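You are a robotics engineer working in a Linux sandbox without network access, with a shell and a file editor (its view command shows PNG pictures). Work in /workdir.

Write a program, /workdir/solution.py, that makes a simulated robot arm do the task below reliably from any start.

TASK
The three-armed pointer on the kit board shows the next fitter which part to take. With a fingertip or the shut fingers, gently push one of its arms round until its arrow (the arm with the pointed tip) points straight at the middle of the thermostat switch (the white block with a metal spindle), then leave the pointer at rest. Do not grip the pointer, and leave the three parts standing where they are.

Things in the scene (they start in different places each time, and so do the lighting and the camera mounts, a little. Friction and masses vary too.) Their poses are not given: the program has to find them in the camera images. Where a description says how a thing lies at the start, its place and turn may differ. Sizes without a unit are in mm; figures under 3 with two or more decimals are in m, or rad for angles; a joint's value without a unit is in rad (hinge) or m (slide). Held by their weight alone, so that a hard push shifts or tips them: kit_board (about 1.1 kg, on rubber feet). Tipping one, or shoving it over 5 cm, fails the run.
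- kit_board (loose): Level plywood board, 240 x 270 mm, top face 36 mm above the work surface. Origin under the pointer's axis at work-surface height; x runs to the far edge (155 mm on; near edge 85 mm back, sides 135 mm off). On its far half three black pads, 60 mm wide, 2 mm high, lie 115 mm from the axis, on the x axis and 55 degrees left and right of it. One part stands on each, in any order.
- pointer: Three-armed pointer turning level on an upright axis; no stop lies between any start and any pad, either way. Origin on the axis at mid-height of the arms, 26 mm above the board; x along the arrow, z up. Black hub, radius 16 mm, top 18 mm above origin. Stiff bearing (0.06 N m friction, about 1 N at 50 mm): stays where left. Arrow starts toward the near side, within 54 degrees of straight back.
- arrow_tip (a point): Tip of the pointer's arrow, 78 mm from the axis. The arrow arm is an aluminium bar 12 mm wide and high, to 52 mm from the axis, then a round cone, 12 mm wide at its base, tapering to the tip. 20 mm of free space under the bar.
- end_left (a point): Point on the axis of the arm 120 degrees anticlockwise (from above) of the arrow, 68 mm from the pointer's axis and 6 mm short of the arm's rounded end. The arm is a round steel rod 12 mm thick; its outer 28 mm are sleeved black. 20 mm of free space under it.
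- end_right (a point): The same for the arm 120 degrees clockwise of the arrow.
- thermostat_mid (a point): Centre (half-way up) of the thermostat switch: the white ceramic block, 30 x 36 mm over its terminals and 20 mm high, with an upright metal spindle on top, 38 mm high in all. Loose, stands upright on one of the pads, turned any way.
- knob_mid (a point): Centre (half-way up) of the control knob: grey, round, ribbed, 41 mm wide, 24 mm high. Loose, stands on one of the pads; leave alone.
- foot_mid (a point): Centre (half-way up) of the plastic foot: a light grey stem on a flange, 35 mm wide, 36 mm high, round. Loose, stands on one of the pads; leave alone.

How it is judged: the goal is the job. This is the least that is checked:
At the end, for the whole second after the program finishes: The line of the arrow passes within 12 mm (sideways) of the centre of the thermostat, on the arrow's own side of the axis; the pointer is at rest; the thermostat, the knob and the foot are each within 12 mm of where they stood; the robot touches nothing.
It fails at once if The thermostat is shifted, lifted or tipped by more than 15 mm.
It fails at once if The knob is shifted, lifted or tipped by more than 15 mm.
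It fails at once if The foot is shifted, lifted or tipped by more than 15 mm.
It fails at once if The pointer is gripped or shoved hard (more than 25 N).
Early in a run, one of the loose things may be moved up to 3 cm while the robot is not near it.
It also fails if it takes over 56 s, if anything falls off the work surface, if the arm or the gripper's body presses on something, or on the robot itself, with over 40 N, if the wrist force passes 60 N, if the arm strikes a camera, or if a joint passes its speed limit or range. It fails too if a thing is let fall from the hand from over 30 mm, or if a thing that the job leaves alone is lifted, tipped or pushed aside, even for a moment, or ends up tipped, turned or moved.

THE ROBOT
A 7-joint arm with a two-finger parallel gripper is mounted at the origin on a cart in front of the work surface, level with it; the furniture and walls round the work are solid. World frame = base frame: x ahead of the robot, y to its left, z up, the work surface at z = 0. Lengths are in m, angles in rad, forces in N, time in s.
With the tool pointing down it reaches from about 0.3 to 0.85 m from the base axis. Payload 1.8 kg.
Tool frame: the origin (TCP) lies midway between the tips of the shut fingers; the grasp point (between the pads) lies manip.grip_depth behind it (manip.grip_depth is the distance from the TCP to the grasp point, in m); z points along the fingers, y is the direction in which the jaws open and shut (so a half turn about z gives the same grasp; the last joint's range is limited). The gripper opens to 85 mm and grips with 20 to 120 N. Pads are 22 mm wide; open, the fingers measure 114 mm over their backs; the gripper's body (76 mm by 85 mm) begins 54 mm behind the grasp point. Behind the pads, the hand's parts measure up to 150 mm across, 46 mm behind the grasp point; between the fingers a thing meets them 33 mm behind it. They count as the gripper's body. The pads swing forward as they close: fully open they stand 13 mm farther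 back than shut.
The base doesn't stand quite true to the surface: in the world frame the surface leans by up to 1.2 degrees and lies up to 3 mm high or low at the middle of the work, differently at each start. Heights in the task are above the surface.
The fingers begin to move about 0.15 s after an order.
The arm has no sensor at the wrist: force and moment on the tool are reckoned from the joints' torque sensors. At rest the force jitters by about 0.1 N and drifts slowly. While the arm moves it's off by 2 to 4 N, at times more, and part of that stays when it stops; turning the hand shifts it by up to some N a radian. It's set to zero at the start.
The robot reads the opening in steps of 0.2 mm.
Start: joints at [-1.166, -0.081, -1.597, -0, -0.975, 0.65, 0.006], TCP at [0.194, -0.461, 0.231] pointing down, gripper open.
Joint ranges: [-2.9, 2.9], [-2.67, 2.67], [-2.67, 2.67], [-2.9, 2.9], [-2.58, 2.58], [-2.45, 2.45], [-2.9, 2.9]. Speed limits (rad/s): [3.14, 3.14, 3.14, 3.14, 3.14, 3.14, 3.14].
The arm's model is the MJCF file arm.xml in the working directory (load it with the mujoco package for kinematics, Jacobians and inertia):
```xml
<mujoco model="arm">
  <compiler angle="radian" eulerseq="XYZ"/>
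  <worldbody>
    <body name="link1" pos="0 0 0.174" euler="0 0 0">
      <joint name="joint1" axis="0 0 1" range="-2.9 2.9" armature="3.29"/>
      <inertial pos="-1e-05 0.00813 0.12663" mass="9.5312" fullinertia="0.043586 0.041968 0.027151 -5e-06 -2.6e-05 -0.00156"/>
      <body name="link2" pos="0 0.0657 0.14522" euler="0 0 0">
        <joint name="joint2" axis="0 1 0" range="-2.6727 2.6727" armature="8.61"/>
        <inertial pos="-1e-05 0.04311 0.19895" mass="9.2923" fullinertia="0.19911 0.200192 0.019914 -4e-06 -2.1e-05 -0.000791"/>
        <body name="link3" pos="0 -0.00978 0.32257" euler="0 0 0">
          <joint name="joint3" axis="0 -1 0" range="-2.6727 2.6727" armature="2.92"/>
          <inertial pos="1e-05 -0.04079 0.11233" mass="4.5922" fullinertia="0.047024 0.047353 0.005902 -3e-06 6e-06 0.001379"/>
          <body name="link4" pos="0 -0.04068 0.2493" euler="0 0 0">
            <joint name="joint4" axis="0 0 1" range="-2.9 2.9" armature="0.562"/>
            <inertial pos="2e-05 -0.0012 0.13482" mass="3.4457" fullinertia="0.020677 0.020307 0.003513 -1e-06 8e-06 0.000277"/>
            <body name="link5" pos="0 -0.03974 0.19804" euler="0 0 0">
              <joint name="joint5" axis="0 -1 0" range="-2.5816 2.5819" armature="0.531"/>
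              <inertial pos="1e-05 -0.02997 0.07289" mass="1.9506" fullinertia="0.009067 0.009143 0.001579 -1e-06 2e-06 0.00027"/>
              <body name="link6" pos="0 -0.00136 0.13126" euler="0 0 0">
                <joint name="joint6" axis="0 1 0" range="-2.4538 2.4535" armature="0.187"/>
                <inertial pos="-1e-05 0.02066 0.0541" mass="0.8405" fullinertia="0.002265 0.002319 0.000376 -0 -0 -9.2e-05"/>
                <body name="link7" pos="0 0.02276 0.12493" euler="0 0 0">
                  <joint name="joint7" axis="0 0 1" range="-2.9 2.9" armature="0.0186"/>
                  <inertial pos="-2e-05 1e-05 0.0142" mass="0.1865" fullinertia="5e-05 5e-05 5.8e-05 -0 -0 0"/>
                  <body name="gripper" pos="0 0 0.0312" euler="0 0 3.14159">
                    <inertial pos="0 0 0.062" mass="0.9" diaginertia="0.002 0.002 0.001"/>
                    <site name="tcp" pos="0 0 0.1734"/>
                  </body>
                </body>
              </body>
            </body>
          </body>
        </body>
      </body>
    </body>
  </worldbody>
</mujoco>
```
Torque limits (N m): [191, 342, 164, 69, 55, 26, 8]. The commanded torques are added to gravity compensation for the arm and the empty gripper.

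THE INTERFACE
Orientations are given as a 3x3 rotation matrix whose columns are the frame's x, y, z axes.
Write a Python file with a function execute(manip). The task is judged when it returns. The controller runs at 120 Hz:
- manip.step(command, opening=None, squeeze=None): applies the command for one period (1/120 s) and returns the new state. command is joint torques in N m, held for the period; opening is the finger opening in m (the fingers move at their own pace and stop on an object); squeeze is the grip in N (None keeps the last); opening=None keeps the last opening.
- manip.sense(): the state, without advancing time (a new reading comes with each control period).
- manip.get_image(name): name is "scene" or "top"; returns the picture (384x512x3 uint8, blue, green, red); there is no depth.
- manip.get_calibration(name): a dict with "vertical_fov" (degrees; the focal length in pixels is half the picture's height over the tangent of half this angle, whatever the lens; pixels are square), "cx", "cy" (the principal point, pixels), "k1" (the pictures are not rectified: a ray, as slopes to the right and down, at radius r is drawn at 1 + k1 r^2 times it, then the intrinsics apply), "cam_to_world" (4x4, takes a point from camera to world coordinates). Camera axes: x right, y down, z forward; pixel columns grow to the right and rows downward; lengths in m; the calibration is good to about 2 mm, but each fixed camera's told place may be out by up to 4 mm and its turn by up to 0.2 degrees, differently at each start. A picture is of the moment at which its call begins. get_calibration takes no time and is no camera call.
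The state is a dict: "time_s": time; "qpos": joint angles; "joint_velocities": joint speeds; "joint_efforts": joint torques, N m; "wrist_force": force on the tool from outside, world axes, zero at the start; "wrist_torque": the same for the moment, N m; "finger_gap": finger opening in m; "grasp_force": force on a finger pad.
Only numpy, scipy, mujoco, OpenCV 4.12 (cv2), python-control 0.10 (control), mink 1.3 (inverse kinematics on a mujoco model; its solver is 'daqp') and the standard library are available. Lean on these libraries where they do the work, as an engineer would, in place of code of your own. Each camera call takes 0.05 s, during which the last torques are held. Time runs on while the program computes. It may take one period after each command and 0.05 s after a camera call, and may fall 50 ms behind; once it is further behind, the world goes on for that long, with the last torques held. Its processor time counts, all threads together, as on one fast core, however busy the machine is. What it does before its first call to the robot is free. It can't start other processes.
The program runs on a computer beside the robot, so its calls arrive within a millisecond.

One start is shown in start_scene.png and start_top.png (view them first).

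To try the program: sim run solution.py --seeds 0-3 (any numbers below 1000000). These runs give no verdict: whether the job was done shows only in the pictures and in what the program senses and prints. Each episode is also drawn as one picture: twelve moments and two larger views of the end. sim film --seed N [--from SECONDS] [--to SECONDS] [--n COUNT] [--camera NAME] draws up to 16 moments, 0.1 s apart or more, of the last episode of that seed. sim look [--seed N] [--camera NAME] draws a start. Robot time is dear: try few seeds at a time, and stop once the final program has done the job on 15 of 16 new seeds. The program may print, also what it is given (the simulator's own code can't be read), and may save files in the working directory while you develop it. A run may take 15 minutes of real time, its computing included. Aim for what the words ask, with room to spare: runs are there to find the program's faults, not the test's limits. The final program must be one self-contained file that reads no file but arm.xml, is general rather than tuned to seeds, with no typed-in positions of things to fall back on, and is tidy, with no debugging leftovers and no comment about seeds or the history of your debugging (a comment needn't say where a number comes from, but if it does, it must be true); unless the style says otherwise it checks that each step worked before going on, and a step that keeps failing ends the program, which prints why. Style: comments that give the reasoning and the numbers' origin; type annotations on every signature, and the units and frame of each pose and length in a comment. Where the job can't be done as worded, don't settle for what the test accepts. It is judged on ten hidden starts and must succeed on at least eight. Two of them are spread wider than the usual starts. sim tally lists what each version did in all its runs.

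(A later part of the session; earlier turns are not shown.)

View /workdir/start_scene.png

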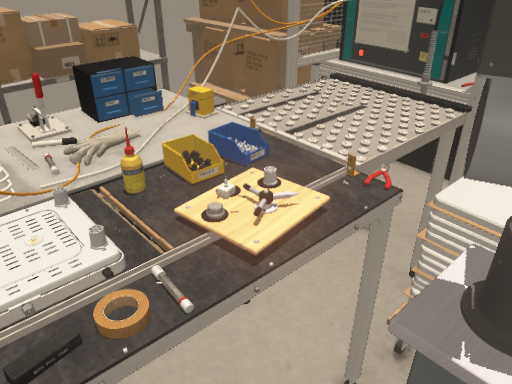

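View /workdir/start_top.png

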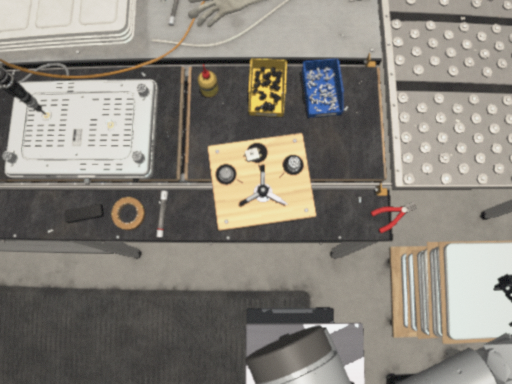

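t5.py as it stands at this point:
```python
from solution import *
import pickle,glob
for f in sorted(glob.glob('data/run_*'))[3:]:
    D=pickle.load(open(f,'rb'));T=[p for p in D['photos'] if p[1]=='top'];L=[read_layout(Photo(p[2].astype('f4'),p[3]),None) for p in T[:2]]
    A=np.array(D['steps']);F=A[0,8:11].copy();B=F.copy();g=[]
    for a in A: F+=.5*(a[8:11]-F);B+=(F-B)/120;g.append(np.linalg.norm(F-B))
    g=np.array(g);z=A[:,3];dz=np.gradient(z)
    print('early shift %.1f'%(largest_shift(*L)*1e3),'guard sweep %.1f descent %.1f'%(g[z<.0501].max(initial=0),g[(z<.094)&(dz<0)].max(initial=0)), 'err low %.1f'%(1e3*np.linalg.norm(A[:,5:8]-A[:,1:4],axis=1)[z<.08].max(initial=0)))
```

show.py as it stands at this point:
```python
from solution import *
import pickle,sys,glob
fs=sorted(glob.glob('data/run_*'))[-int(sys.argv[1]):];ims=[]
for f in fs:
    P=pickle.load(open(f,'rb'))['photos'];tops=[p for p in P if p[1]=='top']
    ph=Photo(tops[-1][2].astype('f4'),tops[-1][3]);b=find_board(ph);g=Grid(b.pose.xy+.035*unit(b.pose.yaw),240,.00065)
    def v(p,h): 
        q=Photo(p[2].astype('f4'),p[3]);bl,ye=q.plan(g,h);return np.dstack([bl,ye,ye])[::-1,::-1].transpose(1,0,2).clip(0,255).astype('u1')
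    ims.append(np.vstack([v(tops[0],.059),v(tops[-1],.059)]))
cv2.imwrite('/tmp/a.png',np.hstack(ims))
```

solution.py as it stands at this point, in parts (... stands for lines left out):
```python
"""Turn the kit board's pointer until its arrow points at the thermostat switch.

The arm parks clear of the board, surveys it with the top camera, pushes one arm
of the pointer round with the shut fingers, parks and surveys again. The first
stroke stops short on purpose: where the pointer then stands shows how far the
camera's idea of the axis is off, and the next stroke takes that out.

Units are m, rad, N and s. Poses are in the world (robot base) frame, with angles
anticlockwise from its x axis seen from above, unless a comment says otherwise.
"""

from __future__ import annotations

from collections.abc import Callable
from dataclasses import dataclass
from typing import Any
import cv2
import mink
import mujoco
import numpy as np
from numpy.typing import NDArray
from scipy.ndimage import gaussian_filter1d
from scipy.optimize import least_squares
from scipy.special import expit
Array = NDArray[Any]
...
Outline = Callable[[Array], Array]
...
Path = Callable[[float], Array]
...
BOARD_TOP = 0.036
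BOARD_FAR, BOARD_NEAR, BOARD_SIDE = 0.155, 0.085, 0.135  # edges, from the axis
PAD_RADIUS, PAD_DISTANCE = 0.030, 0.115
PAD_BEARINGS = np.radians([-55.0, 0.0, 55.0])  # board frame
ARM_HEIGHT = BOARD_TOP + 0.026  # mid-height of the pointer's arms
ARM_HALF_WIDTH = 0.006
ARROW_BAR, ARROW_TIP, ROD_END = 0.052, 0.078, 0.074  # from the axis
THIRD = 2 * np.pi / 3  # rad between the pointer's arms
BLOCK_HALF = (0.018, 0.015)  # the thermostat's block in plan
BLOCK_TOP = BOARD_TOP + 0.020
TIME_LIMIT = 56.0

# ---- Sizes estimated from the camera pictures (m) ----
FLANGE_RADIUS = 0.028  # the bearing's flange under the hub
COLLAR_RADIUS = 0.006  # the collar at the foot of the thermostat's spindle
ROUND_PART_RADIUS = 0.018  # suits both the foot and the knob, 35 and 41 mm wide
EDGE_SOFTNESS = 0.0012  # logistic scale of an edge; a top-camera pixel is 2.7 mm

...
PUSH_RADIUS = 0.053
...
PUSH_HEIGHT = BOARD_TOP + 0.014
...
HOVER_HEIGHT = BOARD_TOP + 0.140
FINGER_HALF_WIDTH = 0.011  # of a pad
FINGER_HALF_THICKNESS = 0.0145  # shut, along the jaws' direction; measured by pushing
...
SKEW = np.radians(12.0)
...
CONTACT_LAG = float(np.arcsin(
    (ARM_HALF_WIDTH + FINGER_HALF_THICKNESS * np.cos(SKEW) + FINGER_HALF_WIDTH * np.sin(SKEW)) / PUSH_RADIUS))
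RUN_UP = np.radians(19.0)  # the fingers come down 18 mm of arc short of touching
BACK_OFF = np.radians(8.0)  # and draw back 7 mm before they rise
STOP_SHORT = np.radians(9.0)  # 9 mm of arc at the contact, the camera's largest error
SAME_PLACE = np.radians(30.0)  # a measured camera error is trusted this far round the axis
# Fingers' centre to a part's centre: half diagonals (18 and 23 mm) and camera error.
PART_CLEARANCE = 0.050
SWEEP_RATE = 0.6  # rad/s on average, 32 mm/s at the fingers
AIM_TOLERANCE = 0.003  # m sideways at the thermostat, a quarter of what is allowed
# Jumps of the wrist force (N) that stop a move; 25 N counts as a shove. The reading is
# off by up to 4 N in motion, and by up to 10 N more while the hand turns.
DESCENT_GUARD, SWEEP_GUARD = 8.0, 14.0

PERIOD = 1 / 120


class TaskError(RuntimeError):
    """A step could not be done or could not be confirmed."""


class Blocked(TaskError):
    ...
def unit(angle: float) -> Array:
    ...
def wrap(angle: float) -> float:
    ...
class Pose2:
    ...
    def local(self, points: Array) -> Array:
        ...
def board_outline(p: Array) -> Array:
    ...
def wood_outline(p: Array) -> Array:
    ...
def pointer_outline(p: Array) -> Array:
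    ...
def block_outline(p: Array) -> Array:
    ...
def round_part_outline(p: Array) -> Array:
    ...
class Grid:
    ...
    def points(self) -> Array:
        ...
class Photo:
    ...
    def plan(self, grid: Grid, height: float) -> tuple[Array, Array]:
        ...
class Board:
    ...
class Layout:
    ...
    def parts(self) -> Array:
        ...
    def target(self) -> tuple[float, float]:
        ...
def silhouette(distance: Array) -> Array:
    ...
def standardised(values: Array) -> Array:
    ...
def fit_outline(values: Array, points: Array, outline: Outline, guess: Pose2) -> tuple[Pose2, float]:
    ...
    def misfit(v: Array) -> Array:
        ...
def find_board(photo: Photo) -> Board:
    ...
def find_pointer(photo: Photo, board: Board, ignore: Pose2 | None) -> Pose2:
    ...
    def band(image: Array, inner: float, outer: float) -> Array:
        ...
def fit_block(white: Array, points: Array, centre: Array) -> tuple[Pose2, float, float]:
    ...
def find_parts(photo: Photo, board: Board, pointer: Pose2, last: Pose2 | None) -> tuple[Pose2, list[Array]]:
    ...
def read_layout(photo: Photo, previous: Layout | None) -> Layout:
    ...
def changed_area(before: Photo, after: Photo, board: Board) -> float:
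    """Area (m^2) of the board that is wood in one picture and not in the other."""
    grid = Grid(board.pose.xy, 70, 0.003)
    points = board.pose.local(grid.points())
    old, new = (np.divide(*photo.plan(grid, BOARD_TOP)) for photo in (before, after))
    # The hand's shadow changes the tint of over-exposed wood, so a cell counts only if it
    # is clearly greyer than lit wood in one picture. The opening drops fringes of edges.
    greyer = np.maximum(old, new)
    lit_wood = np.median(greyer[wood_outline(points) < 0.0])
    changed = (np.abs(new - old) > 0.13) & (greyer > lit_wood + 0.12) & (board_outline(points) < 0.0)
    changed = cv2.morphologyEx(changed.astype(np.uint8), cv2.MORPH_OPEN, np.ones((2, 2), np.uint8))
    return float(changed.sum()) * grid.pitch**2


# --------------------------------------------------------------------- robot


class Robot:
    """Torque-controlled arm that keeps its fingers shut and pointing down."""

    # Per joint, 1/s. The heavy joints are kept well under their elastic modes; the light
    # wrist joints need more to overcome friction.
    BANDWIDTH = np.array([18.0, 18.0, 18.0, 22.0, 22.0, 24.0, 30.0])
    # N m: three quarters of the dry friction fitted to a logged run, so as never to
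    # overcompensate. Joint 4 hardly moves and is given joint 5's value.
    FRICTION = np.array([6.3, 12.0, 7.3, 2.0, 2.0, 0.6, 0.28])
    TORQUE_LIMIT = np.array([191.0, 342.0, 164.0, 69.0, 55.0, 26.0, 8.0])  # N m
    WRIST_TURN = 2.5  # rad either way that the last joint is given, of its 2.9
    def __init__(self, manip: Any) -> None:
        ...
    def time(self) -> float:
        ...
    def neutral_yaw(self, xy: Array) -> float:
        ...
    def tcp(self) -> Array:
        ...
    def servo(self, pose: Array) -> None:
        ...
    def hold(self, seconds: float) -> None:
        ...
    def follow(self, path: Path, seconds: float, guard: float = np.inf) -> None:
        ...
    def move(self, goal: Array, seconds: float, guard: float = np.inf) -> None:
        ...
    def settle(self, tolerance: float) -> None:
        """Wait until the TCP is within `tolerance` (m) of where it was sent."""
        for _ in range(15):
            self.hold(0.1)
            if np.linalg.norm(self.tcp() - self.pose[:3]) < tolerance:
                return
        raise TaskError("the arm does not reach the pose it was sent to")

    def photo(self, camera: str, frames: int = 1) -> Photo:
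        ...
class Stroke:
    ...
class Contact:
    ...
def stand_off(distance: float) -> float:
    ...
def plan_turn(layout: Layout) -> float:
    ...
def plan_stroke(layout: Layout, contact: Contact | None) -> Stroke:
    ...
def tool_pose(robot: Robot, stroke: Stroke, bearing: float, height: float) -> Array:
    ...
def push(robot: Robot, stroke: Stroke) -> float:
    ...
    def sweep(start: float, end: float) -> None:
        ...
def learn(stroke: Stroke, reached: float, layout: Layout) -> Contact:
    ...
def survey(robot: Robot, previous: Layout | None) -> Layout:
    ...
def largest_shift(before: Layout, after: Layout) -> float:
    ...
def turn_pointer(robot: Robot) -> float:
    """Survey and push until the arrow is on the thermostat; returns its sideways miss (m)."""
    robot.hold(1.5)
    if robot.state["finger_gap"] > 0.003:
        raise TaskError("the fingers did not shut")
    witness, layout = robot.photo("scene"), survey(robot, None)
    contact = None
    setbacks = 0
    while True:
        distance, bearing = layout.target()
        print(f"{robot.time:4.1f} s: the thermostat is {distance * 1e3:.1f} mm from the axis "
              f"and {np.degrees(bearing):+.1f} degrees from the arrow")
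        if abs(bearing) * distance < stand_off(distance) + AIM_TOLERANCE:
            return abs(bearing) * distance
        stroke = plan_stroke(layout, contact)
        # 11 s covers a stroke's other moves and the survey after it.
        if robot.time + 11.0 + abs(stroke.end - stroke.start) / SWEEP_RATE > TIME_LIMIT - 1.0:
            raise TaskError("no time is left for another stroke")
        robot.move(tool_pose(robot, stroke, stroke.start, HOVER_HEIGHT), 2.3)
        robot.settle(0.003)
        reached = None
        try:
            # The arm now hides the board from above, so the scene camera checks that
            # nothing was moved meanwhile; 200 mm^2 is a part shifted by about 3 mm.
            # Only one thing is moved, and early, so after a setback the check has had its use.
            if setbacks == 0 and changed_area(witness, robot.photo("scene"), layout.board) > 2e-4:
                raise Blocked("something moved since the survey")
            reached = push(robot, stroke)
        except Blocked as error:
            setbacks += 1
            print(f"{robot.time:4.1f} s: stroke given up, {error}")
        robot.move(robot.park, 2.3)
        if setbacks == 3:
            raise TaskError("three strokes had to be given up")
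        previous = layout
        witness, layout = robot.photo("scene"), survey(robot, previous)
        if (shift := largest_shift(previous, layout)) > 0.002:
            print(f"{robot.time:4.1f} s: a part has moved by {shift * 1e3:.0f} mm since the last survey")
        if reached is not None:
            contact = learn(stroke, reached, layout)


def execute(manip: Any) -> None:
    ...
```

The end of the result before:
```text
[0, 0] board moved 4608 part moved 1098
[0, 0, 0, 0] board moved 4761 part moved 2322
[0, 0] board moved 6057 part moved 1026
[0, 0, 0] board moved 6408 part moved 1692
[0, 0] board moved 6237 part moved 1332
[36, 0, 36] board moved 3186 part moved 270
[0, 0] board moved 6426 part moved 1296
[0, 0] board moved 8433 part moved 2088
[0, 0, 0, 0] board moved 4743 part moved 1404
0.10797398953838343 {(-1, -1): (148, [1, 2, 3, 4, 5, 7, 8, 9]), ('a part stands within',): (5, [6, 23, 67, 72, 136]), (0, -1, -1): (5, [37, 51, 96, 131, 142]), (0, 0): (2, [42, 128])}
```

```bash
cd /workdir; sed -i 's/200 mm^2 is a part shifted by about 3 mm/200 mm^2 is a part shifted by a few mm/' solution.py; cat solution.py dbg_tail.py > dbg.py; for s in 200 204 54 42; do sim run dbg.py --seeds $s; done; sim tally | tail -2; python t5.py | tail -4; python show.py 4
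```

View /tmp/a.png

```text
seed 200: ran (30.88 s, 0.36 s of it while the program computed)
  peaks (forces smoothed over 0.04 s; joint_speed as a share of its limit): {'wrist_N': 4.63, 'joint_speed': 0.52}
  printed:
     2.2 s: the thermostat is 102.3 mm from the axis and -169.4 degrees from the arrow
      changed mm2 0
      arm 1 sense -1.0 bias*sense deg -6.2 reach err 0.22
    17.8 s: the thermostat is 102.5 mm from the axis and -15.2 degrees from the arrow
      changed mm2 0
      arm 1 sense -1.0 bias*sense deg -6.2 reach err 0.13
    29.1 s: the thermostat is 102.6 mm from the axis and -0.2 degrees from the arrow
    Done: the arrow's line passes 0.3 mm from the thermostat's centre.
    data/run_1799223256571733543.pkl
seed 200 drawn, picture: /workdir/pics/film_15_200.png
1 run
seed 204: ran (30.78 s, 0.33 s of it while the program computed)
  peaks (forces smoothed over 0.04 s; joint_speed as a share of its limit): {'wrist_N': 4.63, 'joint_speed': 0.72}
  printed:
     2.2 s: the thermostat is 102.8 mm from the axis and +172.4 degrees from the arrow
      changed mm2 0
      arm -1 sense 1.0 bias*sense deg 0.4 reach err -0.66
    17.9 s: the thermostat is 102.3 mm from the axis and +9.3 degrees from the arrow
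      changed mm2 0
      arm -1 sense 1.0 bias*sense deg 2.2 reach err -0.38
    29.0 s: the thermostat is 102.2 mm from the axis and -1.5 degrees from the arrow
    Done: the arrow's line passes 2.7 mm from the thermostat's centre.
    data/run_1799223277000257884.pkl
seed 204 drawn, picture: /workdir/pics/film_16_204.png
1 run
seed 54: ran (27.94 s, 0.34 s of it while the program computed)
  peaks (forces smoothed over 0.04 s; joint_speed as a share of its limit): {'wrist_N': 4.62, 'joint_speed': 0.52}
  printed:
     2.2 s: the thermostat is 78.8 mm from the axis and +81.0 degrees from the arrow
      changed mm2 0
      arm -1 sense 1.0 bias*sense deg 1.6 reach err -0.19
    15.1 s: the thermostat is 79.0 mm from the axis and +11.5 degrees from the arrow
      changed mm2 0
      arm -1 sense 1.0 bias*sense deg 1.8 reach err -0.38
    26.2 s: the thermostat is 79.0 mm from the axis and +4.2 degrees from the arrow
    Done: the arrow's line passes 5.8 mm from the thermostat's centre.
    data/run_1799223298509854869.pkl
seed 54 drawn, picture: /workdir/pics/film_17_54.png
1 run
seed 42: ran (41.83 s, 0.47 s of it while the program computed)
  peaks (forces smoothed over 0.04 s; joint_speed as a share of its limit): {'wrist_N': 4.61, 'joint_speed': 0.57}
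  printed:
     2.2 s: the thermostat is 94.4 mm from the axis and +175.0 degrees from the arrow
      changed mm2 0
      arm 0 sense 1.0 bias*sense deg -2.6 reach err 0.22
    17.9 s: the thermostat is 93.9 mm from the axis and +11.2 degrees from the arrow
      changed mm2 0
      arm -1 sense 1.0 bias*sense deg 0.6 reach err -0.17
    29.0 s: the thermostat is 94.1 mm from the axis and +5.3 degrees from the arrow
      changed mm2 0
      arm -1 sense 1.0 bias*sense deg 0.3 reach err -0.30
    40.0 s: the thermostat is 94.0 mm from the axis and +0.6 degrees from the arrow
    Done: the arrow's line passes 0.9 mm from the thermostat's centre.
    data/run_1799223332777772300.pkl
seed 42 drawn, picture: /workdir/pics/film_18_42.png
1 run
version 6, dbg.py: 4 runs, on seeds 42,54,200,204; peak wrist force 5 N, highest fall 0 mm, largest shift of a thing to be left alone 0 mm
The program as it stands hasn't run.
early shift 0.1 guard sweep 4.3 descent 2.3 err low 3.7
early shift 0.1 guard sweep 3.8 descent 2.4 err low 2.8
early shift 0.1 guard sweep 4.1 descent 1.6 err low 2.6
early shift 0.1 guard sweep 5.7 descent 1.8 err low 2.7
```

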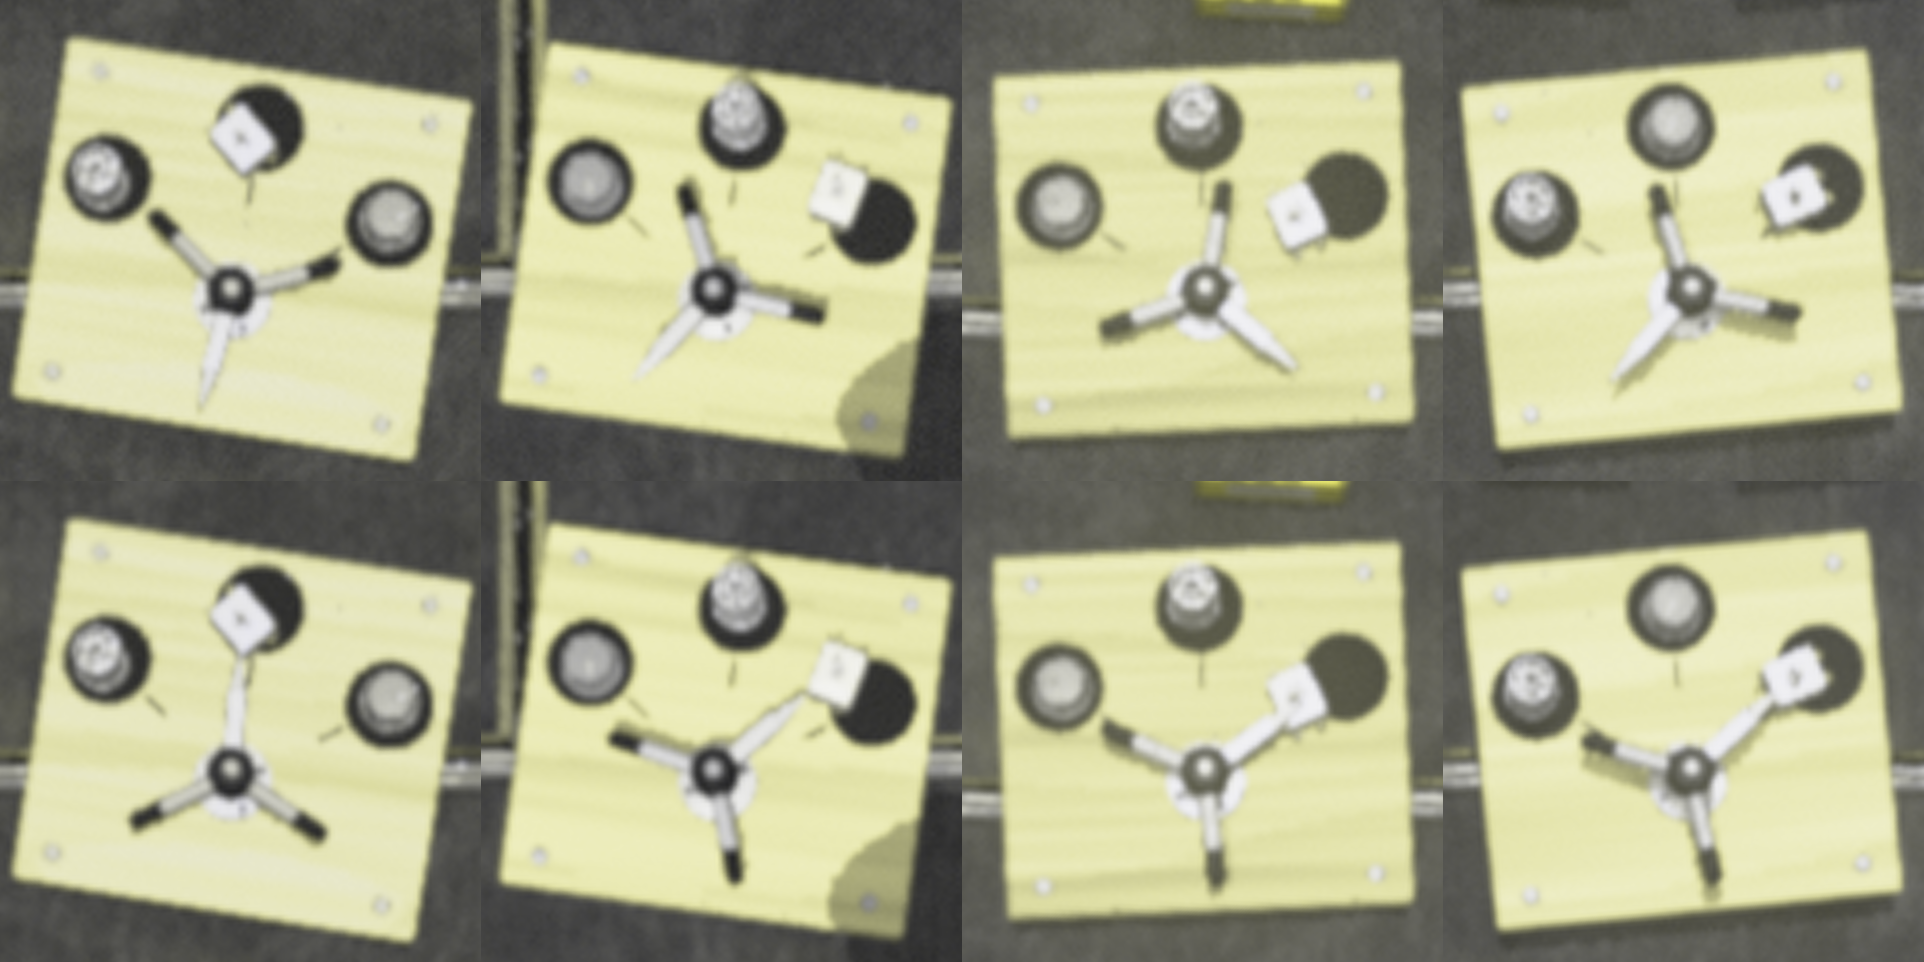

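```bash
cd /workdir; python - <<'E'
s=open('solution.py').read()
def rep(a,b):
    global s
    assert s.count(a)==1,a
    s=s.replace(a,b)
rep('''# Jumps of the wrist force (N) that stop a move; 25 N counts as a shove. The reading is
# off by up to 4 N in motion, and by up to 10 N more while the hand turns.
DESCENT_GUARD, SWEEP_GUARD = 8.0, 14.0''','''# Jumps of the wrist force (N) that stop a move; 25 N counts as a shove. In normal
# strokes the reading jumps by under 3 N coming down and under 6 N going round.
DESCENT_GUARD, SWEEP_GUARD = 8.0, 12.0''')
rep('''# Per joint, 1/s. The heavy joints are kept well under their elastic modes; the light
    # wrist joints need more to overcome friction.''','''# Per joint, rad/s: far below the 120 Hz control rate, and higher at the light
    # wrist joints, which need the stiffness to overcome friction.''')
rep('''a logged run, so as never to
    # overcompensate.''','''a logged run, as too much would
    # overshoot.''')
rep('raise TaskError("the arm does not reach','raise Blocked("the arm does not reach')
rep('''        robot.settle(0.003)
        reached = None
        try:
''','''        reached = None
        try:
            robot.settle(0.003)
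''')
rep("# Only one thing is moved, and early, so after a setback the check has had its use.","# Things are moved only early on, so the check is dropped after a setback.")
rep("PERIOD = 1 / 120","PERIOD = 1 / 120  # s")
rep("TIME_LIMIT = 56.0\n","")
rep("PERIOD = 1 / 120  # s","PERIOD = 1 / 120  # s\nTIME_LIMIT = 56.0  # s")
rep('''camera's idea of the axis is off, and the next stroke takes that out.
''','''camera's idea of the axis is off, and the next stroke takes that out. If a part
stands where an arm must knock it whichever way the pointer turns, the program
leaves the pointer alone and says so.
''')
open('solution.py','w').write(s)
E
cat solution.py; awk 'length>115' solution.py
```

```text
"""Turn the kit board's pointer until its arrow points at the thermostat switch.

The arm parks clear of the board, surveys it with the top camera, pushes one arm
of the pointer round with the shut fingers, parks and surveys again. The first
stroke stops short on purpose: where the pointer then stands shows how far the
camera's idea of the axis is off, and the next stroke takes that out. If a part
stands where an arm must knock it whichever way the pointer turns, the program
leaves the pointer alone and says so.

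Units are m, rad, N and s. Poses are in the world (robot base) frame, with angles
anticlockwise from its x axis seen from above, unless a comment says otherwise.
"""

from __future__ import annotations

from collections.abc import Callable
from dataclasses import dataclass
from typing import Any

import cv2
import mink
import mujoco
import numpy as np
from numpy.typing import NDArray
from scipy.ndimage import gaussian_filter1d
from scipy.optimize import least_squares
from scipy.special import expit

Array = NDArray[Any]
# Points (..., 2) in a thing's own frame -> signed distance to its edge (m, negative inside).
Outline = Callable[[Array], Array]
# Progress 0..1 -> tool pose (TCP x, y, z in m, yaw in rad; world frame, fingers down).
Path = Callable[[float], Array]

# ---- Sizes from the task description (m; heights above the work surface) ----
BOARD_TOP = 0.036
BOARD_FAR, BOARD_NEAR, BOARD_SIDE = 0.155, 0.085, 0.135  # edges, from the axis
PAD_RADIUS, PAD_DISTANCE = 0.030, 0.115
PAD_BEARINGS = np.radians([-55.0, 0.0, 55.0])  # board frame
ARM_HEIGHT = BOARD_TOP + 0.026  # mid-height of the pointer's arms
ARM_HALF_WIDTH = 0.006
ARROW_BAR, ARROW_TIP, ROD_END = 0.052, 0.078, 0.074  # from the axis
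THIRD = 2 * np.pi / 3  # rad between the pointer's arms
BLOCK_HALF = (0.018, 0.015)  # the thermostat's block in plan
BLOCK_TOP = BOARD_TOP + 0.020

# ---- Sizes estimated from the camera pictures (m) ----
FLANGE_RADIUS = 0.028  # the bearing's flange under the hub
COLLAR_RADIUS = 0.006  # the collar at the foot of the thermostat's spindle
ROUND_PART_RADIUS = 0.018  # suits both the foot and the knob, 35 and 41 mm wide
EDGE_SOFTNESS = 0.0012  # logistic scale of an edge; a top-camera pixel is 2.7 mm

# ---- Pushing ----
# The fingers then stay about 25 mm clear of the hub and touch a rod 56 mm from the axis,
# 12 mm inside its rounded end, against a camera error of up to about 9 mm.
PUSH_RADIUS = 0.053
# 14 mm above the board and 12 mm below the arms' middle; the surface's lean and
# offset can take about 6 mm from either.
PUSH_HEIGHT = BOARD_TOP + 0.014
# High enough for the hand not to hide the board from the scene camera.
HOVER_HEIGHT = BOARD_TOP + 0.140
FINGER_HALF_WIDTH = 0.011  # of a pad
FINGER_HALF_THICKNESS = 0.0145  # shut, along the jaws' direction; measured by pushing
# The hand is turned this far (rad) ahead of the arm that it pushes, so that the contact
# is always the finger's outer corner: the longest lever, and the same one every time.
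SKEW = np.radians(12.0)
# Angle (rad) by which the fingers' centre then trails that arm.
CONTACT_LAG = float(np.arcsin(
    (ARM_HALF_WIDTH + FINGER_HALF_THICKNESS * np.cos(SKEW) + FINGER_HALF_WIDTH * np.sin(SKEW)) / PUSH_RADIUS))
RUN_UP = np.radians(19.0)  # the fingers come down 18 mm of arc short of touching
BACK_OFF = np.radians(8.0)  # and draw back 7 mm before they rise
STOP_SHORT = np.radians(9.0)  # 9 mm of arc at the contact, the camera's largest error
SAME_PLACE = np.radians(30.0)  # a measured camera error is trusted this far round the axis
# Fingers' centre to a part's centre: half diagonals (18 and 23 mm) and camera error.
PART_CLEARANCE = 0.050
SWEEP_RATE = 0.6  # rad/s on average, 32 mm/s at the fingers
AIM_TOLERANCE = 0.003  # m sideways at the thermostat, a quarter of what is allowed
# Jumps of the wrist force (N) that stop a move; 25 N counts as a shove. In normal
# strokes the reading jumps by under 3 N coming down and under 6 N going round.
DESCENT_GUARD, SWEEP_GUARD = 8.0, 12.0

PERIOD = 1 / 120  # s
TIME_LIMIT = 56.0  # s


class TaskError(RuntimeError):
    """A step could not be done or could not be confirmed."""


class Blocked(TaskError):
    """A stroke met something unexpected; it may be tried again after a new survey."""


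# ------------------------------------------------------------------ geometry


def unit(angle: float) -> Array:
    """Level unit vector at `angle` (rad)."""
    return np.array([np.cos(angle), np.sin(angle)])


def wrap(angle: float) -> float:
    """`angle` (rad) brought into [-pi, pi)."""
    return float((angle + np.pi) % (2 * np.pi) - np.pi)


@dataclass(frozen=True)
class Pose2:
    """Place and turn of a thing in plan."""

    xy: Array  # m, world
    yaw: float  # rad, world

    def local(self, points: Array) -> Array:
        """World points (..., 2; m) in this thing's frame (m)."""
        c, s = unit(self.yaw)
        return (points - self.xy) @ np.array([[c, -s], [s, c]])


def board_outline(p: Array) -> Array:
    """Outline of the board (board frame, m)."""
    x, y = p[..., 0], p[..., 1]
    return np.max([x - BOARD_FAR, -x - BOARD_NEAR, np.abs(y) - BOARD_SIDE], axis=0)


def wood_outline(p: Array) -> Array:
    """Outline of the bare wood: the board less pads and flange (board frame, m)."""
    covers = [np.linalg.norm(p - PAD_DISTANCE * unit(a), axis=-1) - PAD_RADIUS for a in PAD_BEARINGS]
    covers.append(np.linalg.norm(p, axis=-1) - FLANGE_RADIUS)
    return np.maximum(board_outline(p), -np.min(covers, axis=0))


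def pointer_outline(p: Array) -> Array:
    """Outline of the arrow and the two rods (pointer frame, m)."""
    x, y = p[..., 0], p[..., 1]
    half_width = np.interp(x, [ARROW_BAR, ARROW_TIP], [ARM_HALF_WIDTH, 0.0])
    arms = [np.max([np.abs(y) - half_width, -x, x - ARROW_TIP], axis=0)]
    for direction in (unit(THIRD), unit(-THIRD)):
        along = np.clip(p @ direction, 0.0, ROD_END - ARM_HALF_WIDTH)
        arms.append(np.linalg.norm(p - along[..., None] * direction, axis=-1) - ARM_HALF_WIDTH)
    return np.min(arms, axis=0)


def block_outline(p: Array) -> Array:
    """Outline of the thermostat's block (its own frame, m)."""
    return np.max(np.abs(p) - BLOCK_HALF, axis=-1)


def round_part_outline(p: Array) -> Array:
    """Outline of the foot or the knob (its own frame, m)."""
    return np.linalg.norm(p, axis=-1) - ROUND_PART_RADIUS


# -------------------------------------------------------------------- vision


@dataclass(frozen=True)
class Grid:
    """Square level grid; columns run along world x and rows along world y."""

    centre: Array  # m, world x and y
    half: int  # cells from the centre to an edge
    pitch: float  # m per cell

    def points(self) -> Array:
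        """World x, y (m) of every cell."""
        ticks = np.arange(-self.half, self.half + 1) * self.pitch
        return self.centre + np.dstack(np.meshgrid(ticks, ticks))


@dataclass(frozen=True)
class Photo:
    """A camera picture (float, blue-green-red) with its calibration."""

    pixels: Array
    calibration: dict[str, Any]

    def plan(self, grid: Grid, height: float) -> tuple[Array, Array]:
        """Blue and yellow (mean of green and red) seen on `grid` at world z = `height` (m)."""
        cal = self.calibration
        focal = self.pixels.shape[0] / 2 / np.tan(np.radians(cal["vertical_fov"]) / 2)
        intrinsics = np.array([[focal, 0, cal["cx"]], [0, focal, cal["cy"]], [0, 0, 1]])
        x0, y0 = grid.centre - grid.half * grid.pitch
        cell_to_world = np.array([[grid.pitch, 0, x0], [0, grid.pitch, y0], [0, 0, height], [0, 0, 1]])
        cell_to_ray = (np.linalg.inv(cal["cam_to_world"]) @ cell_to_world)[:3]
        size = 2 * grid.half + 1
        # OpenCV's rectification takes any homography in place of a rotation.
        maps = cv2.initUndistortRectifyMap(
            intrinsics, np.array([cal["k1"], 0, 0, 0]), np.linalg.inv(cell_to_ray),
            np.eye(3), (size, size), cv2.CV_32FC1)
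        view = np.maximum(cv2.remap(self.pixels, *maps, cv2.INTER_CUBIC), 1.0)
        return view[..., 0], view[..., 1:].mean(axis=-1)


@dataclass(frozen=True)
class Board:
    """The board's pose and its colour in the present light."""

    pose: Pose2
    tint: float  # blue over yellow of the wood, which a shadow hardly changes
    level: float  # yellow of lit wood


@dataclass(frozen=True)
class Layout:
    """What one survey found."""

    board: Board
    pointer: Pose2  # on the axis, x along the arrow
    thermostat: Pose2  # centre of the block
    others: list[Array]  # centres of the knob and the foot (m, world)

    def parts(self) -> Array:
        """Centres (3, 2; m, world) of the three parts."""
        return np.array([self.thermostat.xy, *self.others])

    def target(self) -> tuple[float, float]:
        """The thermostat's distance from the axis (m) and bearing from the arrow (rad)."""
        x, y = self.pointer.local(self.thermostat.xy)
        return float(np.hypot(x, y)), float(np.arctan2(y, x))


def silhouette(distance: Array) -> Array:
    """Share (0..1) of a blurred pixel that lies inside an outline `distance` (m) away."""
    return expit(-distance / EDGE_SOFTNESS)


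def standardised(values: Array) -> Array:
    """`values` with zero mean and unit length, so that a dot product is a correlation."""
    values = values - values.mean()
    return values / (np.linalg.norm(values) + 1e-9)


def fit_outline(values: Array, points: Array, outline: Outline, guess: Pose2) -> tuple[Pose2, float]:
    """Pose whose silhouette best matches `values` at `points` (m, world), and the correlation."""
    seen = standardised(values)

    def misfit(v: Array) -> Array:
        """Residuals for the pose v = x, y (m), yaw (rad), world."""
        return standardised(silhouette(outline(Pose2(v[:2], v[2]).local(points)))) - seen

    fit = least_squares(misfit, [*guess.xy, guess.yaw], x_scale=[0.001, 0.001, 0.02], ftol=1e-4, max_nfev=15)
    return Pose2(fit.x[:2], wrap(fit.x[2])), 1.0 - fit.cost


def find_board(photo: Photo) -> Board:
    """Search all of the arm's reach for the pattern of bare wood, then fit its edges."""
    grid = Grid(np.array([0.575, 0.0]), 75, 0.007)  # centred on the 0.3..0.85 m reach
    blue, yellow = photo.plan(grid, BOARD_TOP)
    # Capped at about the wood's own saturation, so that yellower things count no more;
    # the 40 grey levels keep noise on the dark bench from reading as colour.
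    woodness = np.clip((yellow - blue) / (yellow + 40), 0.0, 0.2)
    stencil = Grid(np.zeros(2), 30, grid.pitch)  # reaches the far corners, 205 mm out
    upright = silhouette(wood_outline(stencil.points())).astype(np.float32)
    matches = []
    for degrees in range(-90, 91, 6):  # the far edge faces away from the robot
        turn = cv2.getRotationMatrix2D((stencil.half, stencil.half), -degrees, 1.0)
        scores = cv2.matchTemplate(woodness, cv2.warpAffine(upright, turn, upright.shape), cv2.TM_CCOEFF_NORMED)
        _, score, _, cell = cv2.minMaxLoc(scores)
        xy = grid.centre + (np.array(cell) + stencil.half - grid.half) * grid.pitch
        matches.append((score, Pose2(xy, np.radians(degrees))))
    guess = max(matches, key=lambda match: match[0])[1]

    grid = Grid(guess.xy, 75, 0.003)
    points = grid.points()
    blue, yellow = photo.plan(grid, BOARD_TOP)
    distance = wood_outline(guess.local(points))
    wood, edge = distance < -0.010, np.abs(distance) < 0.012
    woodness = np.clip(yellow - blue, 0.0, np.percentile((yellow - blue)[wood], 30))
    pose, match = fit_outline(woodness[edge], points[edge], wood_outline, guess)
    if match < 0.55:  # true boards scored 0.77 or more in sample pictures
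        raise TaskError(f"the board is not in view (match {match:.2f})")
    return Board(pose, float(np.median((blue / yellow)[wood])), float(np.percentile(yellow[wood], 75)))


def find_pointer(photo: Photo, board: Board, ignore: Pose2 | None) -> Pose2:
    """The pointer's axis and arrow, leaving out the pixels of the block at `ignore`."""
    grid = Grid(board.pose.xy, 60, 0.0015)
    points = grid.points()
    blue, yellow = photo.plan(grid, ARM_HEIGHT)
    # Grey is about 0.25 bluer than the wood; black is darker than wood in shadow.
    metal = np.clip((blue / yellow - board.tint) / 0.25, 0.0, 1.0)
    black = np.clip((0.55 - yellow / board.level) / 0.2, 0.0, 1.0)

    def band(image: Array, inner: float, outer: float) -> Array:
        """Mean of `image` between two radii (m) for each degree of world bearing."""
        polar = cv2.warpPolar(image, (grid.half, 360), (grid.half, grid.half), grid.half, cv2.INTER_LINEAR)
        return polar[:, round(inner / grid.pitch):round(outer / grid.pitch)].mean(axis=1)

    # A rod is metal out to 46 mm and black beyond; the arrow is metal all along.
    sleeve = band(black, 0.050, 0.068)
    rod = band(metal, 0.033, 0.044) + sleeve
    score = band(metal, 0.033, 0.066) - sleeve + np.roll(rod, 120) + np.roll(rod, -120)
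    guess = Pose2(grid.centre, np.radians(np.argmax(gaussian_filter1d(score, 3, mode="wrap"))))

    radius = np.linalg.norm(points - grid.centre, axis=-1)
    used = (radius > FLANGE_RADIUS + 0.005) & (radius < ARROW_TIP)
    used &= pointer_outline(guess.local(points)) < 0.010
    if ignore is not None:
        used &= block_outline(ignore.local(points)) > 0.006
    pose, match = fit_outline(np.maximum(metal, black)[used], points[used], pointer_outline, guess)
    if match < 0.6 or np.linalg.norm(pose.xy - board.pose.xy) > 0.008:
        raise TaskError(f"the pointer cannot be made out (match {match:.2f})")
    return pose


def fit_block(white: Array, points: Array, centre: Array) -> tuple[Pose2, float, float]:
    """Fit the block to the blob of `white` near `centre` (m, world, as are `points`).

    Returns its pose, its match, and the match of a round part in its place.
    """
    # Twice, since a blob that an arm partly covers has its peak off centre.
    for _ in range(2):
        radius = np.linalg.norm(points - centre, axis=-1)
        window = points[radius < 0.027]
        # The cap flattens marks on the top face, which leaves the outline to be matched.
        values = np.minimum(white[radius < 0.027], np.percentile(white[radius < 0.013], 20))
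        turns = [Pose2(centre, yaw) for yaw in np.radians(np.arange(0, 180, 15))]
        models = np.array([standardised(silhouette(block_outline(pose.local(window)))) for pose in turns])
        block, as_block = fit_outline(values, window, block_outline, turns[np.argmax(models @ values)])
        if np.linalg.norm(block.xy - centre) > 0.010:
            break
        centre = block.xy
    return block, as_block, fit_outline(values, window, round_part_outline, block)[1]


def find_parts(photo: Photo, board: Board, pointer: Pose2, last: Pose2 | None) -> tuple[Pose2, list[Array]]:
    """The thermostat's pose and the other two parts' centres (m, world).

    The whole board is searched, as the thermostat may stand well off its pad. `last` is
< truncated lines 331-388 >
...ss Robot:
    """Torque-controlled arm that keeps its fingers shut and pointing down."""

    # Per joint, rad/s: far below the 120 Hz control rate, and higher at the light
    # wrist joints, which need the stiffness to overcome friction.
    BANDWIDTH = np.array([18.0, 18.0, 18.0, 22.0, 22.0, 24.0, 30.0])
    # N m: three quarters of the dry friction fitted to a logged run, as too much would
    # overshoot. Joint 4 hardly moves and is given joint 5's value.
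    FRICTION = np.array([6.3, 12.0, 7.3, 2.0, 2.0, 0.6, 0.28])
    TORQUE_LIMIT = np.array([191.0, 342.0, 164.0, 69.0, 55.0, 26.0, 8.0])  # N m
    WRIST_TURN = 2.5  # rad either way that the last joint is given, of its 2.9

    def __init__(self, manip: Any) -> None:
        self.model = mujoco.MjModel.from_xml_path("arm.xml")
        self.model.opt.gravity[:] = 0.0  # the robot compensates gravity itself
        self.data = mujoco.MjData(self.model)
        self.reference = mink.Configuration(self.model)
        self.tool = mink.FrameTask("tcp", "site", position_cost=1.0, orientation_cost=0.3)
        # A weak pull to the start posture settles the spare joint; base and wrist turn freely.
        self.posture = mink.PostureTask(self.model, cost=0.003 * np.array([0.1, 1, 1, 3, 1, 1, 0.1]))
        self.limits = [mink.ConfigurationLimit(self.model)]
        self.manip = manip
        self.state = manip.sense()
        q = np.array(self.state["qpos"])
        self.reference.update(q)
        self.posture.set_target(q)
        self.speed = np.zeros(7)  # of the reference, rad/s
        self.integral = np.zeros(7)  # of the joint error, rad s
        start = self.reference.get_transform_frame_to_world("tcp", "site")
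        x_axis = start.rotation().as_matrix()[:, 0]
        # Tool poses: TCP x, y, z (m) and the yaw of the tool's x axis (rad), world.
        self.park = np.array([*start.translation(), np.arctan2(x_axis[1], x_axis[0])])
        self.pose = self.park.copy()
        # With the tool down, yaw = bearing of the TCP - last joint + this (rad).
        self.yaw_offset = self.park[3] - np.arctan2(self.park[1], self.park[0]) + q[6]

    @property
    def time(self) -> float:
        """Seconds since the start of the run."""
        return float(self.state["time_s"])

    def neutral_yaw(self, xy: Array) -> float:
        """Tool yaw (rad) at which the last joint is mid-range with the TCP over `xy` (m)."""
        return float(np.arctan2(xy[1], xy[0]) + self.yaw_offset)

    def tcp(self) -> Array:
        """Measured position of the TCP (m, world)."""
        self.data.qpos[:] = self.state["qpos"]
        mujoco.mj_kinematics(self.model, self.data)
        return self.data.site("tcp").xpos.copy()

    def servo(self, pose: Array) -> None:
        """Track the tool pose `pose` for one period, by computed torque with a PID law."""
        self.pose = pose
        rotation = mink.SO3.from_z_radians(pose[3]) @ mink.SO3.from_x_radians(np.pi)
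        self.tool.set_target(mink.SE3.from_rotation_and_translation(rotation, pose[:3]))
        speed = mink.solve_ik(self.reference, [self.tool, self.posture], PERIOD, "daqp", 1e-4, limits=self.limits)
        error = self.reference.q - self.state["qpos"]
        self.reference.integrate_inplace(speed, PERIOD)
        feed = np.clip((speed - self.speed) / PERIOD, -8.0, 8.0)
        self.speed = speed
        self.integral = np.clip(self.integral + error * PERIOD, -0.01, 0.01)
        w = self.BANDWIDTH
        self.data.qpos[:] = self.state["qpos"]
        self.data.qvel[:] = speed
        self.data.qacc[:] = (feed + 1.8 * w * (speed - self.state["joint_velocities"])
                             + w**2 * error + 0.2 * w**3 * self.integral)
        mujoco.mj_inverse(self.model, self.data)
        torque = self.data.qfrc_inverse + self.FRICTION * np.tanh(speed / 0.004)
        torque = np.clip(torque, -self.TORQUE_LIMIT, self.TORQUE_LIMIT)
        self.state = self.manip.step(torque, opening=0.0, squeeze=20.0)

    def hold(self, seconds: float) -> None:
        """Stay at the present tool pose."""
        for _ in range(round(seconds / PERIOD)):
            self.servo(self.pose)

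    def follow(self, path: Path, seconds: float, guard: float = np.inf) -> None:
        """Run along `path` with minimum jerk; stop if the force jumps by `guard` (N)."""
        force = np.array(self.state["wrist_force"], dtype=float)
        baseline = force.copy()
        for t in np.linspace(0.0, 1.0, round(seconds / PERIOD) + 1)[1:]:
            self.servo(path(t**3 * (10 - 15 * t + 6 * t**2)))
            # Lightly smoothed, against a baseline that follows the reading's drift in 1 s.
            force += 0.5 * (self.state["wrist_force"] - force)
            baseline += PERIOD / 1.0 * (force - baseline)
            if np.linalg.norm(force - baseline) > guard:
                raise Blocked(f"the fingers met {np.linalg.norm(force - baseline):.0f} N")

    def move(self, goal: Array, seconds: float, guard: float = np.inf) -> None:
        """Go straight to the tool pose `goal`."""
        start = self.pose
        self.follow(lambda s: start + s * (goal - start), seconds, guard)

    def settle(self, tolerance: float) -> None:
        """Wait until the TCP is within `tolerance` (m) of where it was sent."""
        for _ in range(15):
            self.hold(0.1)
            if np.linalg.norm(self.tcp() - self.pose[:3]) < tolerance:
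                return
        raise Blocked("the arm does not reach the pose it was sent to")

    def photo(self, camera: str, frames: int = 1) -> Photo:
        """Mean of `frames` pictures, with the arm held still between them."""
        pictures = []
        for _ in range(frames):
            pictures.append(self.manip.get_image(camera))
            self.state = self.manip.sense()
            self.hold(0.05)
        return Photo(np.mean(pictures, axis=0, dtype=np.float32), self.manip.get_calibration(camera))


# ------------------------------------------------------------------- the job


@dataclass(frozen=True)
class Stroke:
    """One push: the fingers go round the axis at PUSH_RADIUS."""

    axis: Array  # m, world
    arm: int  # which arm is pushed: thirds of a turn anticlockwise from the arrow
    sense: float  # +1 anticlockwise, -1 clockwise
    start: float  # bearing of the fingers from the axis as they come down (rad, world)
    end: float  # and at the end of the push (rad, world; not wrapped)


@dataclass(frozen=True)
class Contact:
    """What a stroke showed about the camera's error near one bearing."""

    bearing: float  # of the pushed arm (rad, world)
    bias: float  # how much farther anticlockwise the arm ended than expected (rad)


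def stand_off(distance: float) -> float:
    """How far (m) the arrow must stop beside a spindle `distance` (m) from the axis.

    Zero unless the thermostat stands so close that the arrow's tip would hit it.
    """
    beyond_tip = np.clip(distance - ARROW_TIP, 0.0, COLLAR_RADIUS)
    return float(np.sqrt(COLLAR_RADIUS**2 - beyond_tip**2))


def plan_turn(layout: Layout) -> float:
    """Signed turn (rad) to the goal: the shorter way, unless an arm would hit a part."""
    distance, bearing = layout.target()
    for full in (bearing, bearing - np.sign(bearing) * 2 * np.pi):
        turn = full - np.sign(full) * stand_off(distance) / distance
        poses = [Pose2(layout.pointer.xy, layout.pointer.yaw + a) for a in np.linspace(0.0, turn, 180)]
        gaps = pointer_outline(np.array([pose.local(layout.parts()) for pose in poses]))
        # The arms pass over the thermostat's block, but not over its spindle. The arrow
        # is kept off that by the stand-off, so only a rod (beyond 120 degrees) can hit it.
        hits_spindle = abs(full) > THIRD and distance < ROD_END + COLLAR_RADIUS
        if not hits_spindle and gaps[:, 1:].min() > ROUND_PART_RADIUS:
            return float(turn)
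    raise TaskError("a part stands within the pointer's sweep, and turning either way would knock it")


def plan_stroke(layout: Layout, contact: Contact | None) -> Stroke:
    """The stroke that gets the pointer nearest its goal with the fingers clear of the parts."""
    turn = plan_turn(layout)
    sense = float(np.sign(turn))
    axis = layout.pointer.xy
    options = []
    # The rod behind the arrow comes first: it ends farthest from the thermostat.
    for arm in (-int(sense), int(sense), 0):
        bearing = layout.pointer.yaw + arm * THIRD
        known = contact is not None and abs(wrap(bearing + turn - contact.bearing)) < SAME_PLACE
        advance = abs(turn) if known else abs(turn) - min(STOP_SHORT, abs(turn) / 2)
        touch = bearing - sense * CONTACT_LAG - (contact.bias if known else 0.0)
        steps = np.linspace(-RUN_UP, advance, 100)
        fingers = axis + PUSH_RADIUS * unit(touch + sense * steps).T
        clear = np.linalg.norm(fingers[:, None] - layout.parts(), axis=-1).min(axis=1) > PART_CLEARANCE
        reach = advance if clear.all() else steps[max(np.argmin(clear) - 1, 0)]
        if reach > 0.0:
            stroke = Stroke(axis, arm, sense, touch - sense * RUN_UP, touch + sense * reach)
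            options.append(((bool(clear.all()), reach), stroke))
    if not options:
        raise TaskError("the parts leave the fingers no room behind any arm")
    return max(options, key=lambda option: option[0])[1]


def tool_pose(robot: Robot, stroke: Stroke, bearing: float, height: float) -> Array:
    """Tool pose with the TCP at `bearing` (rad) from the axis and at world z = `height` (m).

    The hand turns with the pointer so that the same corner of a finger stays on the arm.
    Of the two half turns that do so, the one is taken that suits the end of the stroke;
    early in a long stroke the last joint may wait at its limit.
    """
    neutral = robot.neutral_yaw(stroke.axis)
    yaw_at_end = stroke.end + stroke.sense * (CONTACT_LAG + SKEW)
    lead = stroke.sense * np.clip(abs(stroke.end - stroke.start) / 2, 0.0, robot.WRIST_TURN - np.pi / 2)
    turn_at_end = lead + wrap(2 * (yaw_at_end - neutral - lead)) / 2
    turn = np.clip(turn_at_end + bearing - stroke.end, -robot.WRIST_TURN, robot.WRIST_TURN)
    return np.array([*(stroke.axis + PUSH_RADIUS * unit(bearing)), height, neutral + turn])


def push(robot: Robot, stroke: Stroke) -> float:
    """Come down, push and rise again; returns the bearing (rad, world) the fingers reached."""

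    def sweep(start: float, end: float) -> None:
        """Go round between two bearings (rad), at the pushing height."""
        robot.follow(lambda s: tool_pose(robot, stroke, start + s * (end - start), PUSH_HEIGHT),
                     0.5 + abs(end - start) / SWEEP_RATE, SWEEP_GUARD)

    try:
        # Quickly to 15 mm above the hub, the highest thing on the board, then slowly.
        robot.move(tool_pose(robot, stroke, stroke.start, ARM_HEIGHT + 0.033), 0.8)
        robot.settle(0.002)
        robot.move(tool_pose(robot, stroke, stroke.start, PUSH_HEIGHT), 1.2, DESCENT_GUARD)
        sweep(stroke.start, stroke.end)
        robot.hold(0.3)
        robot.settle(0.001)
        x, y = robot.tcp()[:2] - stroke.axis
        sweep(stroke.end, stroke.end - stroke.sense * BACK_OFF)
        return float(np.arctan2(y, x))
    finally:
        robot.move(np.array([*robot.pose[:2], HOVER_HEIGHT, robot.pose[3]]), 1.0)


def learn(stroke: Stroke, reached: float, layout: Layout) -> Contact:
    """Compare where the pushed arm now stands with the bearing (rad) the fingers reached.

    If they stopped before touching it, the next stroke simply carries on from there.
    """
    bearing = layout.pointer.yaw + stroke.arm * THIRD
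    bias = wrap(bearing - reached - stroke.sense * CONTACT_LAG)
    if abs(bias) > RUN_UP:
        raise TaskError("the pointer did not follow the fingers")
    return Contact(bearing, bias)


def survey(robot: Robot, previous: Layout | None) -> Layout:
    """Read the board from the top camera; the arm must be parked."""
    failure = None
    for _ in range(3):
        robot.hold(0.3)
        try:
            return read_layout(robot.photo("top", frames=3), previous)
        except TaskError as error:
            failure = error
    raise failure


def largest_shift(before: Layout, after: Layout) -> float:
    """Farthest (m) that any of the three parts has moved between two surveys."""
    distances = np.linalg.norm(after.parts()[:, None] - before.parts(), axis=-1)
    return float(distances.min(axis=1).max())


def turn_pointer(robot: Robot) -> float:
    """Survey and push until the arrow is on the thermostat; returns its sideways miss (m)."""
    robot.hold(1.5)
    if robot.state["finger_gap"] > 0.003:
        raise TaskError("the fingers did not shut")
    witness, layout = robot.photo("scene"), survey(robot, None)
    contact = None
    setbacks = 0
    while True:
        distance, bearing = layout.target()
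        print(f"{robot.time:4.1f} s: the thermostat is {distance * 1e3:.1f} mm from the axis "
              f"and {np.degrees(bearing):+.1f} degrees from the arrow")
        if abs(bearing) * distance < stand_off(distance) + AIM_TOLERANCE:
            return abs(bearing) * distance
        stroke = plan_stroke(layout, contact)
        # 11 s covers a stroke's other moves and the survey after it.
        if robot.time + 11.0 + abs(stroke.end - stroke.start) / SWEEP_RATE > TIME_LIMIT - 1.0:
            raise TaskError("no time is left for another stroke")
        robot.move(tool_pose(robot, stroke, stroke.start, HOVER_HEIGHT), 2.3)
        reached = None
        try:
            robot.settle(0.003)
            # The arm now hides the board from above, so the scene camera checks that
            # nothing was moved meanwhile; 200 mm^2 is a part shifted by a few mm.
            # Things are moved only early on, so the check is dropped after a setback.
            if setbacks == 0 and changed_area(witness, robot.photo("scene"), layout.board) > 2e-4:
                raise Blocked("something moved since the survey")
            reached = push(robot, stroke)
        except Blocked as error:
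            setbacks += 1
            print(f"{robot.time:4.1f} s: stroke given up, {error}")
        robot.move(robot.park, 2.3)
        if setbacks == 3:
            raise TaskError("three strokes had to be given up")
        previous = layout
        witness, layout = robot.photo("scene"), survey(robot, previous)
        if (shift := largest_shift(previous, layout)) > 0.002:
            print(f"{robot.time:4.1f} s: a part has moved by {shift * 1e3:.0f} mm since the last survey")
        if reached is not None:
            contact = learn(stroke, reached, layout)


def execute(manip: Any) -> None:
    """Entry point."""
    cv2.setNumThreads(1)
    robot = Robot(manip)
    try:
        miss = turn_pointer(robot)
        print(f"Done: the arrow's line passes {miss * 1e3:.1f} mm from the thermostat's centre.")
    except TaskError as error:
        print(f"Stopped: {error}.")
    robot.hold(0.3)
```

```bash
cd /workdir; sim run solution.py --seeds 1000-1007 | grep -v drawn; sim tally | tail -1
```

```text
seed 1000: ran (33.14 s, 0.32 s of it while the program computed)
  peaks (forces smoothed over 0.04 s; joint_speed as a share of its limit): {'wrist_N': 4.39, 'joint_speed': 0.53}
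  printed:
     2.2 s: the thermostat is 86.6 mm from the axis and -70.2 degrees from the arrow
     4.8 s: stroke given up, something moved since the survey
     7.8 s: the thermostat is 86.6 mm from the axis and -70.2 degrees from the arrow
    20.3 s: the thermostat is 86.5 mm from the axis and -12.7 degrees from the arrow
    31.5 s: the thermostat is 86.6 mm from the axis and +0.5 degrees from the arrow
    Done: the arrow's line passes 0.7 mm from the thermostat's centre.
seed 1001: ran (3.88 s, 0.08 s of it while the program computed)
  peaks (forces smoothed over 0.04 s; joint_speed as a share of its limit): {'wrist_N': 4.39, 'joint_speed': 0.23}
  printed:
     2.2 s: the thermostat is 79.0 mm from the axis and -160.1 degrees from the arrow
    Stopped: a part stands within the pointer's sweep, and turning either way would knock it.
seed 1002: ran (30.27 s, 0.23 s of it while the program computed)
  peaks (forces smoothed over 0.04 s; joint_speed as a share of its limit): {'wrist_N': 4.38, 'joint_speed': 0.54}
  printed:
     2.2 s: the thermostat is 128.7 mm from the axis and +162.7 degrees from the arrow
    17.5 s: the thermostat is 128.2 mm from the axis and +6.8 degrees from the arrow
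    28.6 s: the thermostat is 128.1 mm from the axis and +0.5 degrees from the arrow
    Done: the arrow's line passes 1.2 mm from the thermostat's centre.
seed 1003: ran (31.37 s, 0.25 s of it while the program computed)
  peaks (forces smoothed over 0.04 s; joint_speed as a share of its limit): {'wrist_N': 4.39, 'joint_speed': 0.63}
  printed:
     2.2 s: the thermostat is 96.5 mm from the axis and -179.1 degrees from the arrow
    18.4 s: the thermostat is 96.4 mm from the axis and -13.8 degrees from the arrow
    29.7 s: the thermostat is 96.5 mm from the axis and -1.3 degrees from the arrow
    Done: the arrow's line passes 2.1 mm from the thermostat's centre.
seed 1004: ran (28.31 s, 0.23 s of it while the program computed)
  peaks (forces smoothed over 0.04 s; joint_speed as a share of its limit): {'wrist_N': 4.4, 'joint_speed': 0.56}
  printed:
     2.2 s: the thermostat is 93.3 mm from the axis and +95.7 degrees from the arrow
    15.6 s: the thermostat is 93.7 mm from the axis and +6.5 degrees from the arrow
    26.6 s: the thermostat is 93.4 mm from the axis and +0.8 degrees from the arrow
    Done: the arrow's line passes 1.3 mm from the thermostat's centre.
seed 1005: ran (39.87 s, 0.28 s of it while the program computed)
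  peaks (forces smoothed over 0.04 s; joint_speed as a share of its limit): {'wrist_N': 4.39, 'joint_speed': 0.51}
  printed:
     2.2 s: the thermostat is 130.8 mm from the axis and -108.9 degrees from the arrow
    16.0 s: the thermostat is 130.8 mm from the axis and -16.2 degrees from the arrow
    27.3 s: the thermostat is 131.2 mm from the axis and -1.7 degrees from the arrow
    38.2 s: the thermostat is 131.4 mm from the axis and -0.4 degrees from the arrow
    Done: the arrow's line passes 0.9 mm from the thermostat's centre.
seed 1006: ran (30.17 s, 0.22 s of it while the program computed)
  peaks (forces smoothed over 0.04 s; joint_speed as a share of its limit): {'wrist_N': 4.4, 'joint_speed': 0.71}
  printed:
     2.2 s: the thermostat is 125.9 mm from the axis and +153.6 degrees from the arrow
    17.3 s: the thermostat is 125.8 mm from the axis and +12.7 degrees from the arrow
    28.5 s: the thermostat is 125.9 mm from the axis and +0.6 degrees from the arrow
    Done: the arrow's line passes 1.2 mm from the thermostat's centre.
seed 1007: ran (26.49 s, 0.23 s of it while the program computed)
  peaks (forces smoothed over 0.04 s; joint_speed as a share of its limit): {'wrist_N': 4.39, 'joint_speed': 0.57}
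  printed:
     2.2 s: the thermostat is 86.1 mm from the axis and +29.1 degrees from the arrow
    13.7 s: the thermostat is 86.0 mm from the axis and +10.2 degrees from the arrow
    24.8 s: the thermostat is 85.9 mm from the axis and +0.6 degrees from the arrow
    Done: the arrow's line passes 0.8 mm from the thermostat's centre.
8 run
version 7, solution.py as it stands: 8 runs, on seeds 1000-1007; peak wrist force 4 N, highest fall 0 mm, largest shift of a thing to be left alone 0 mm
```

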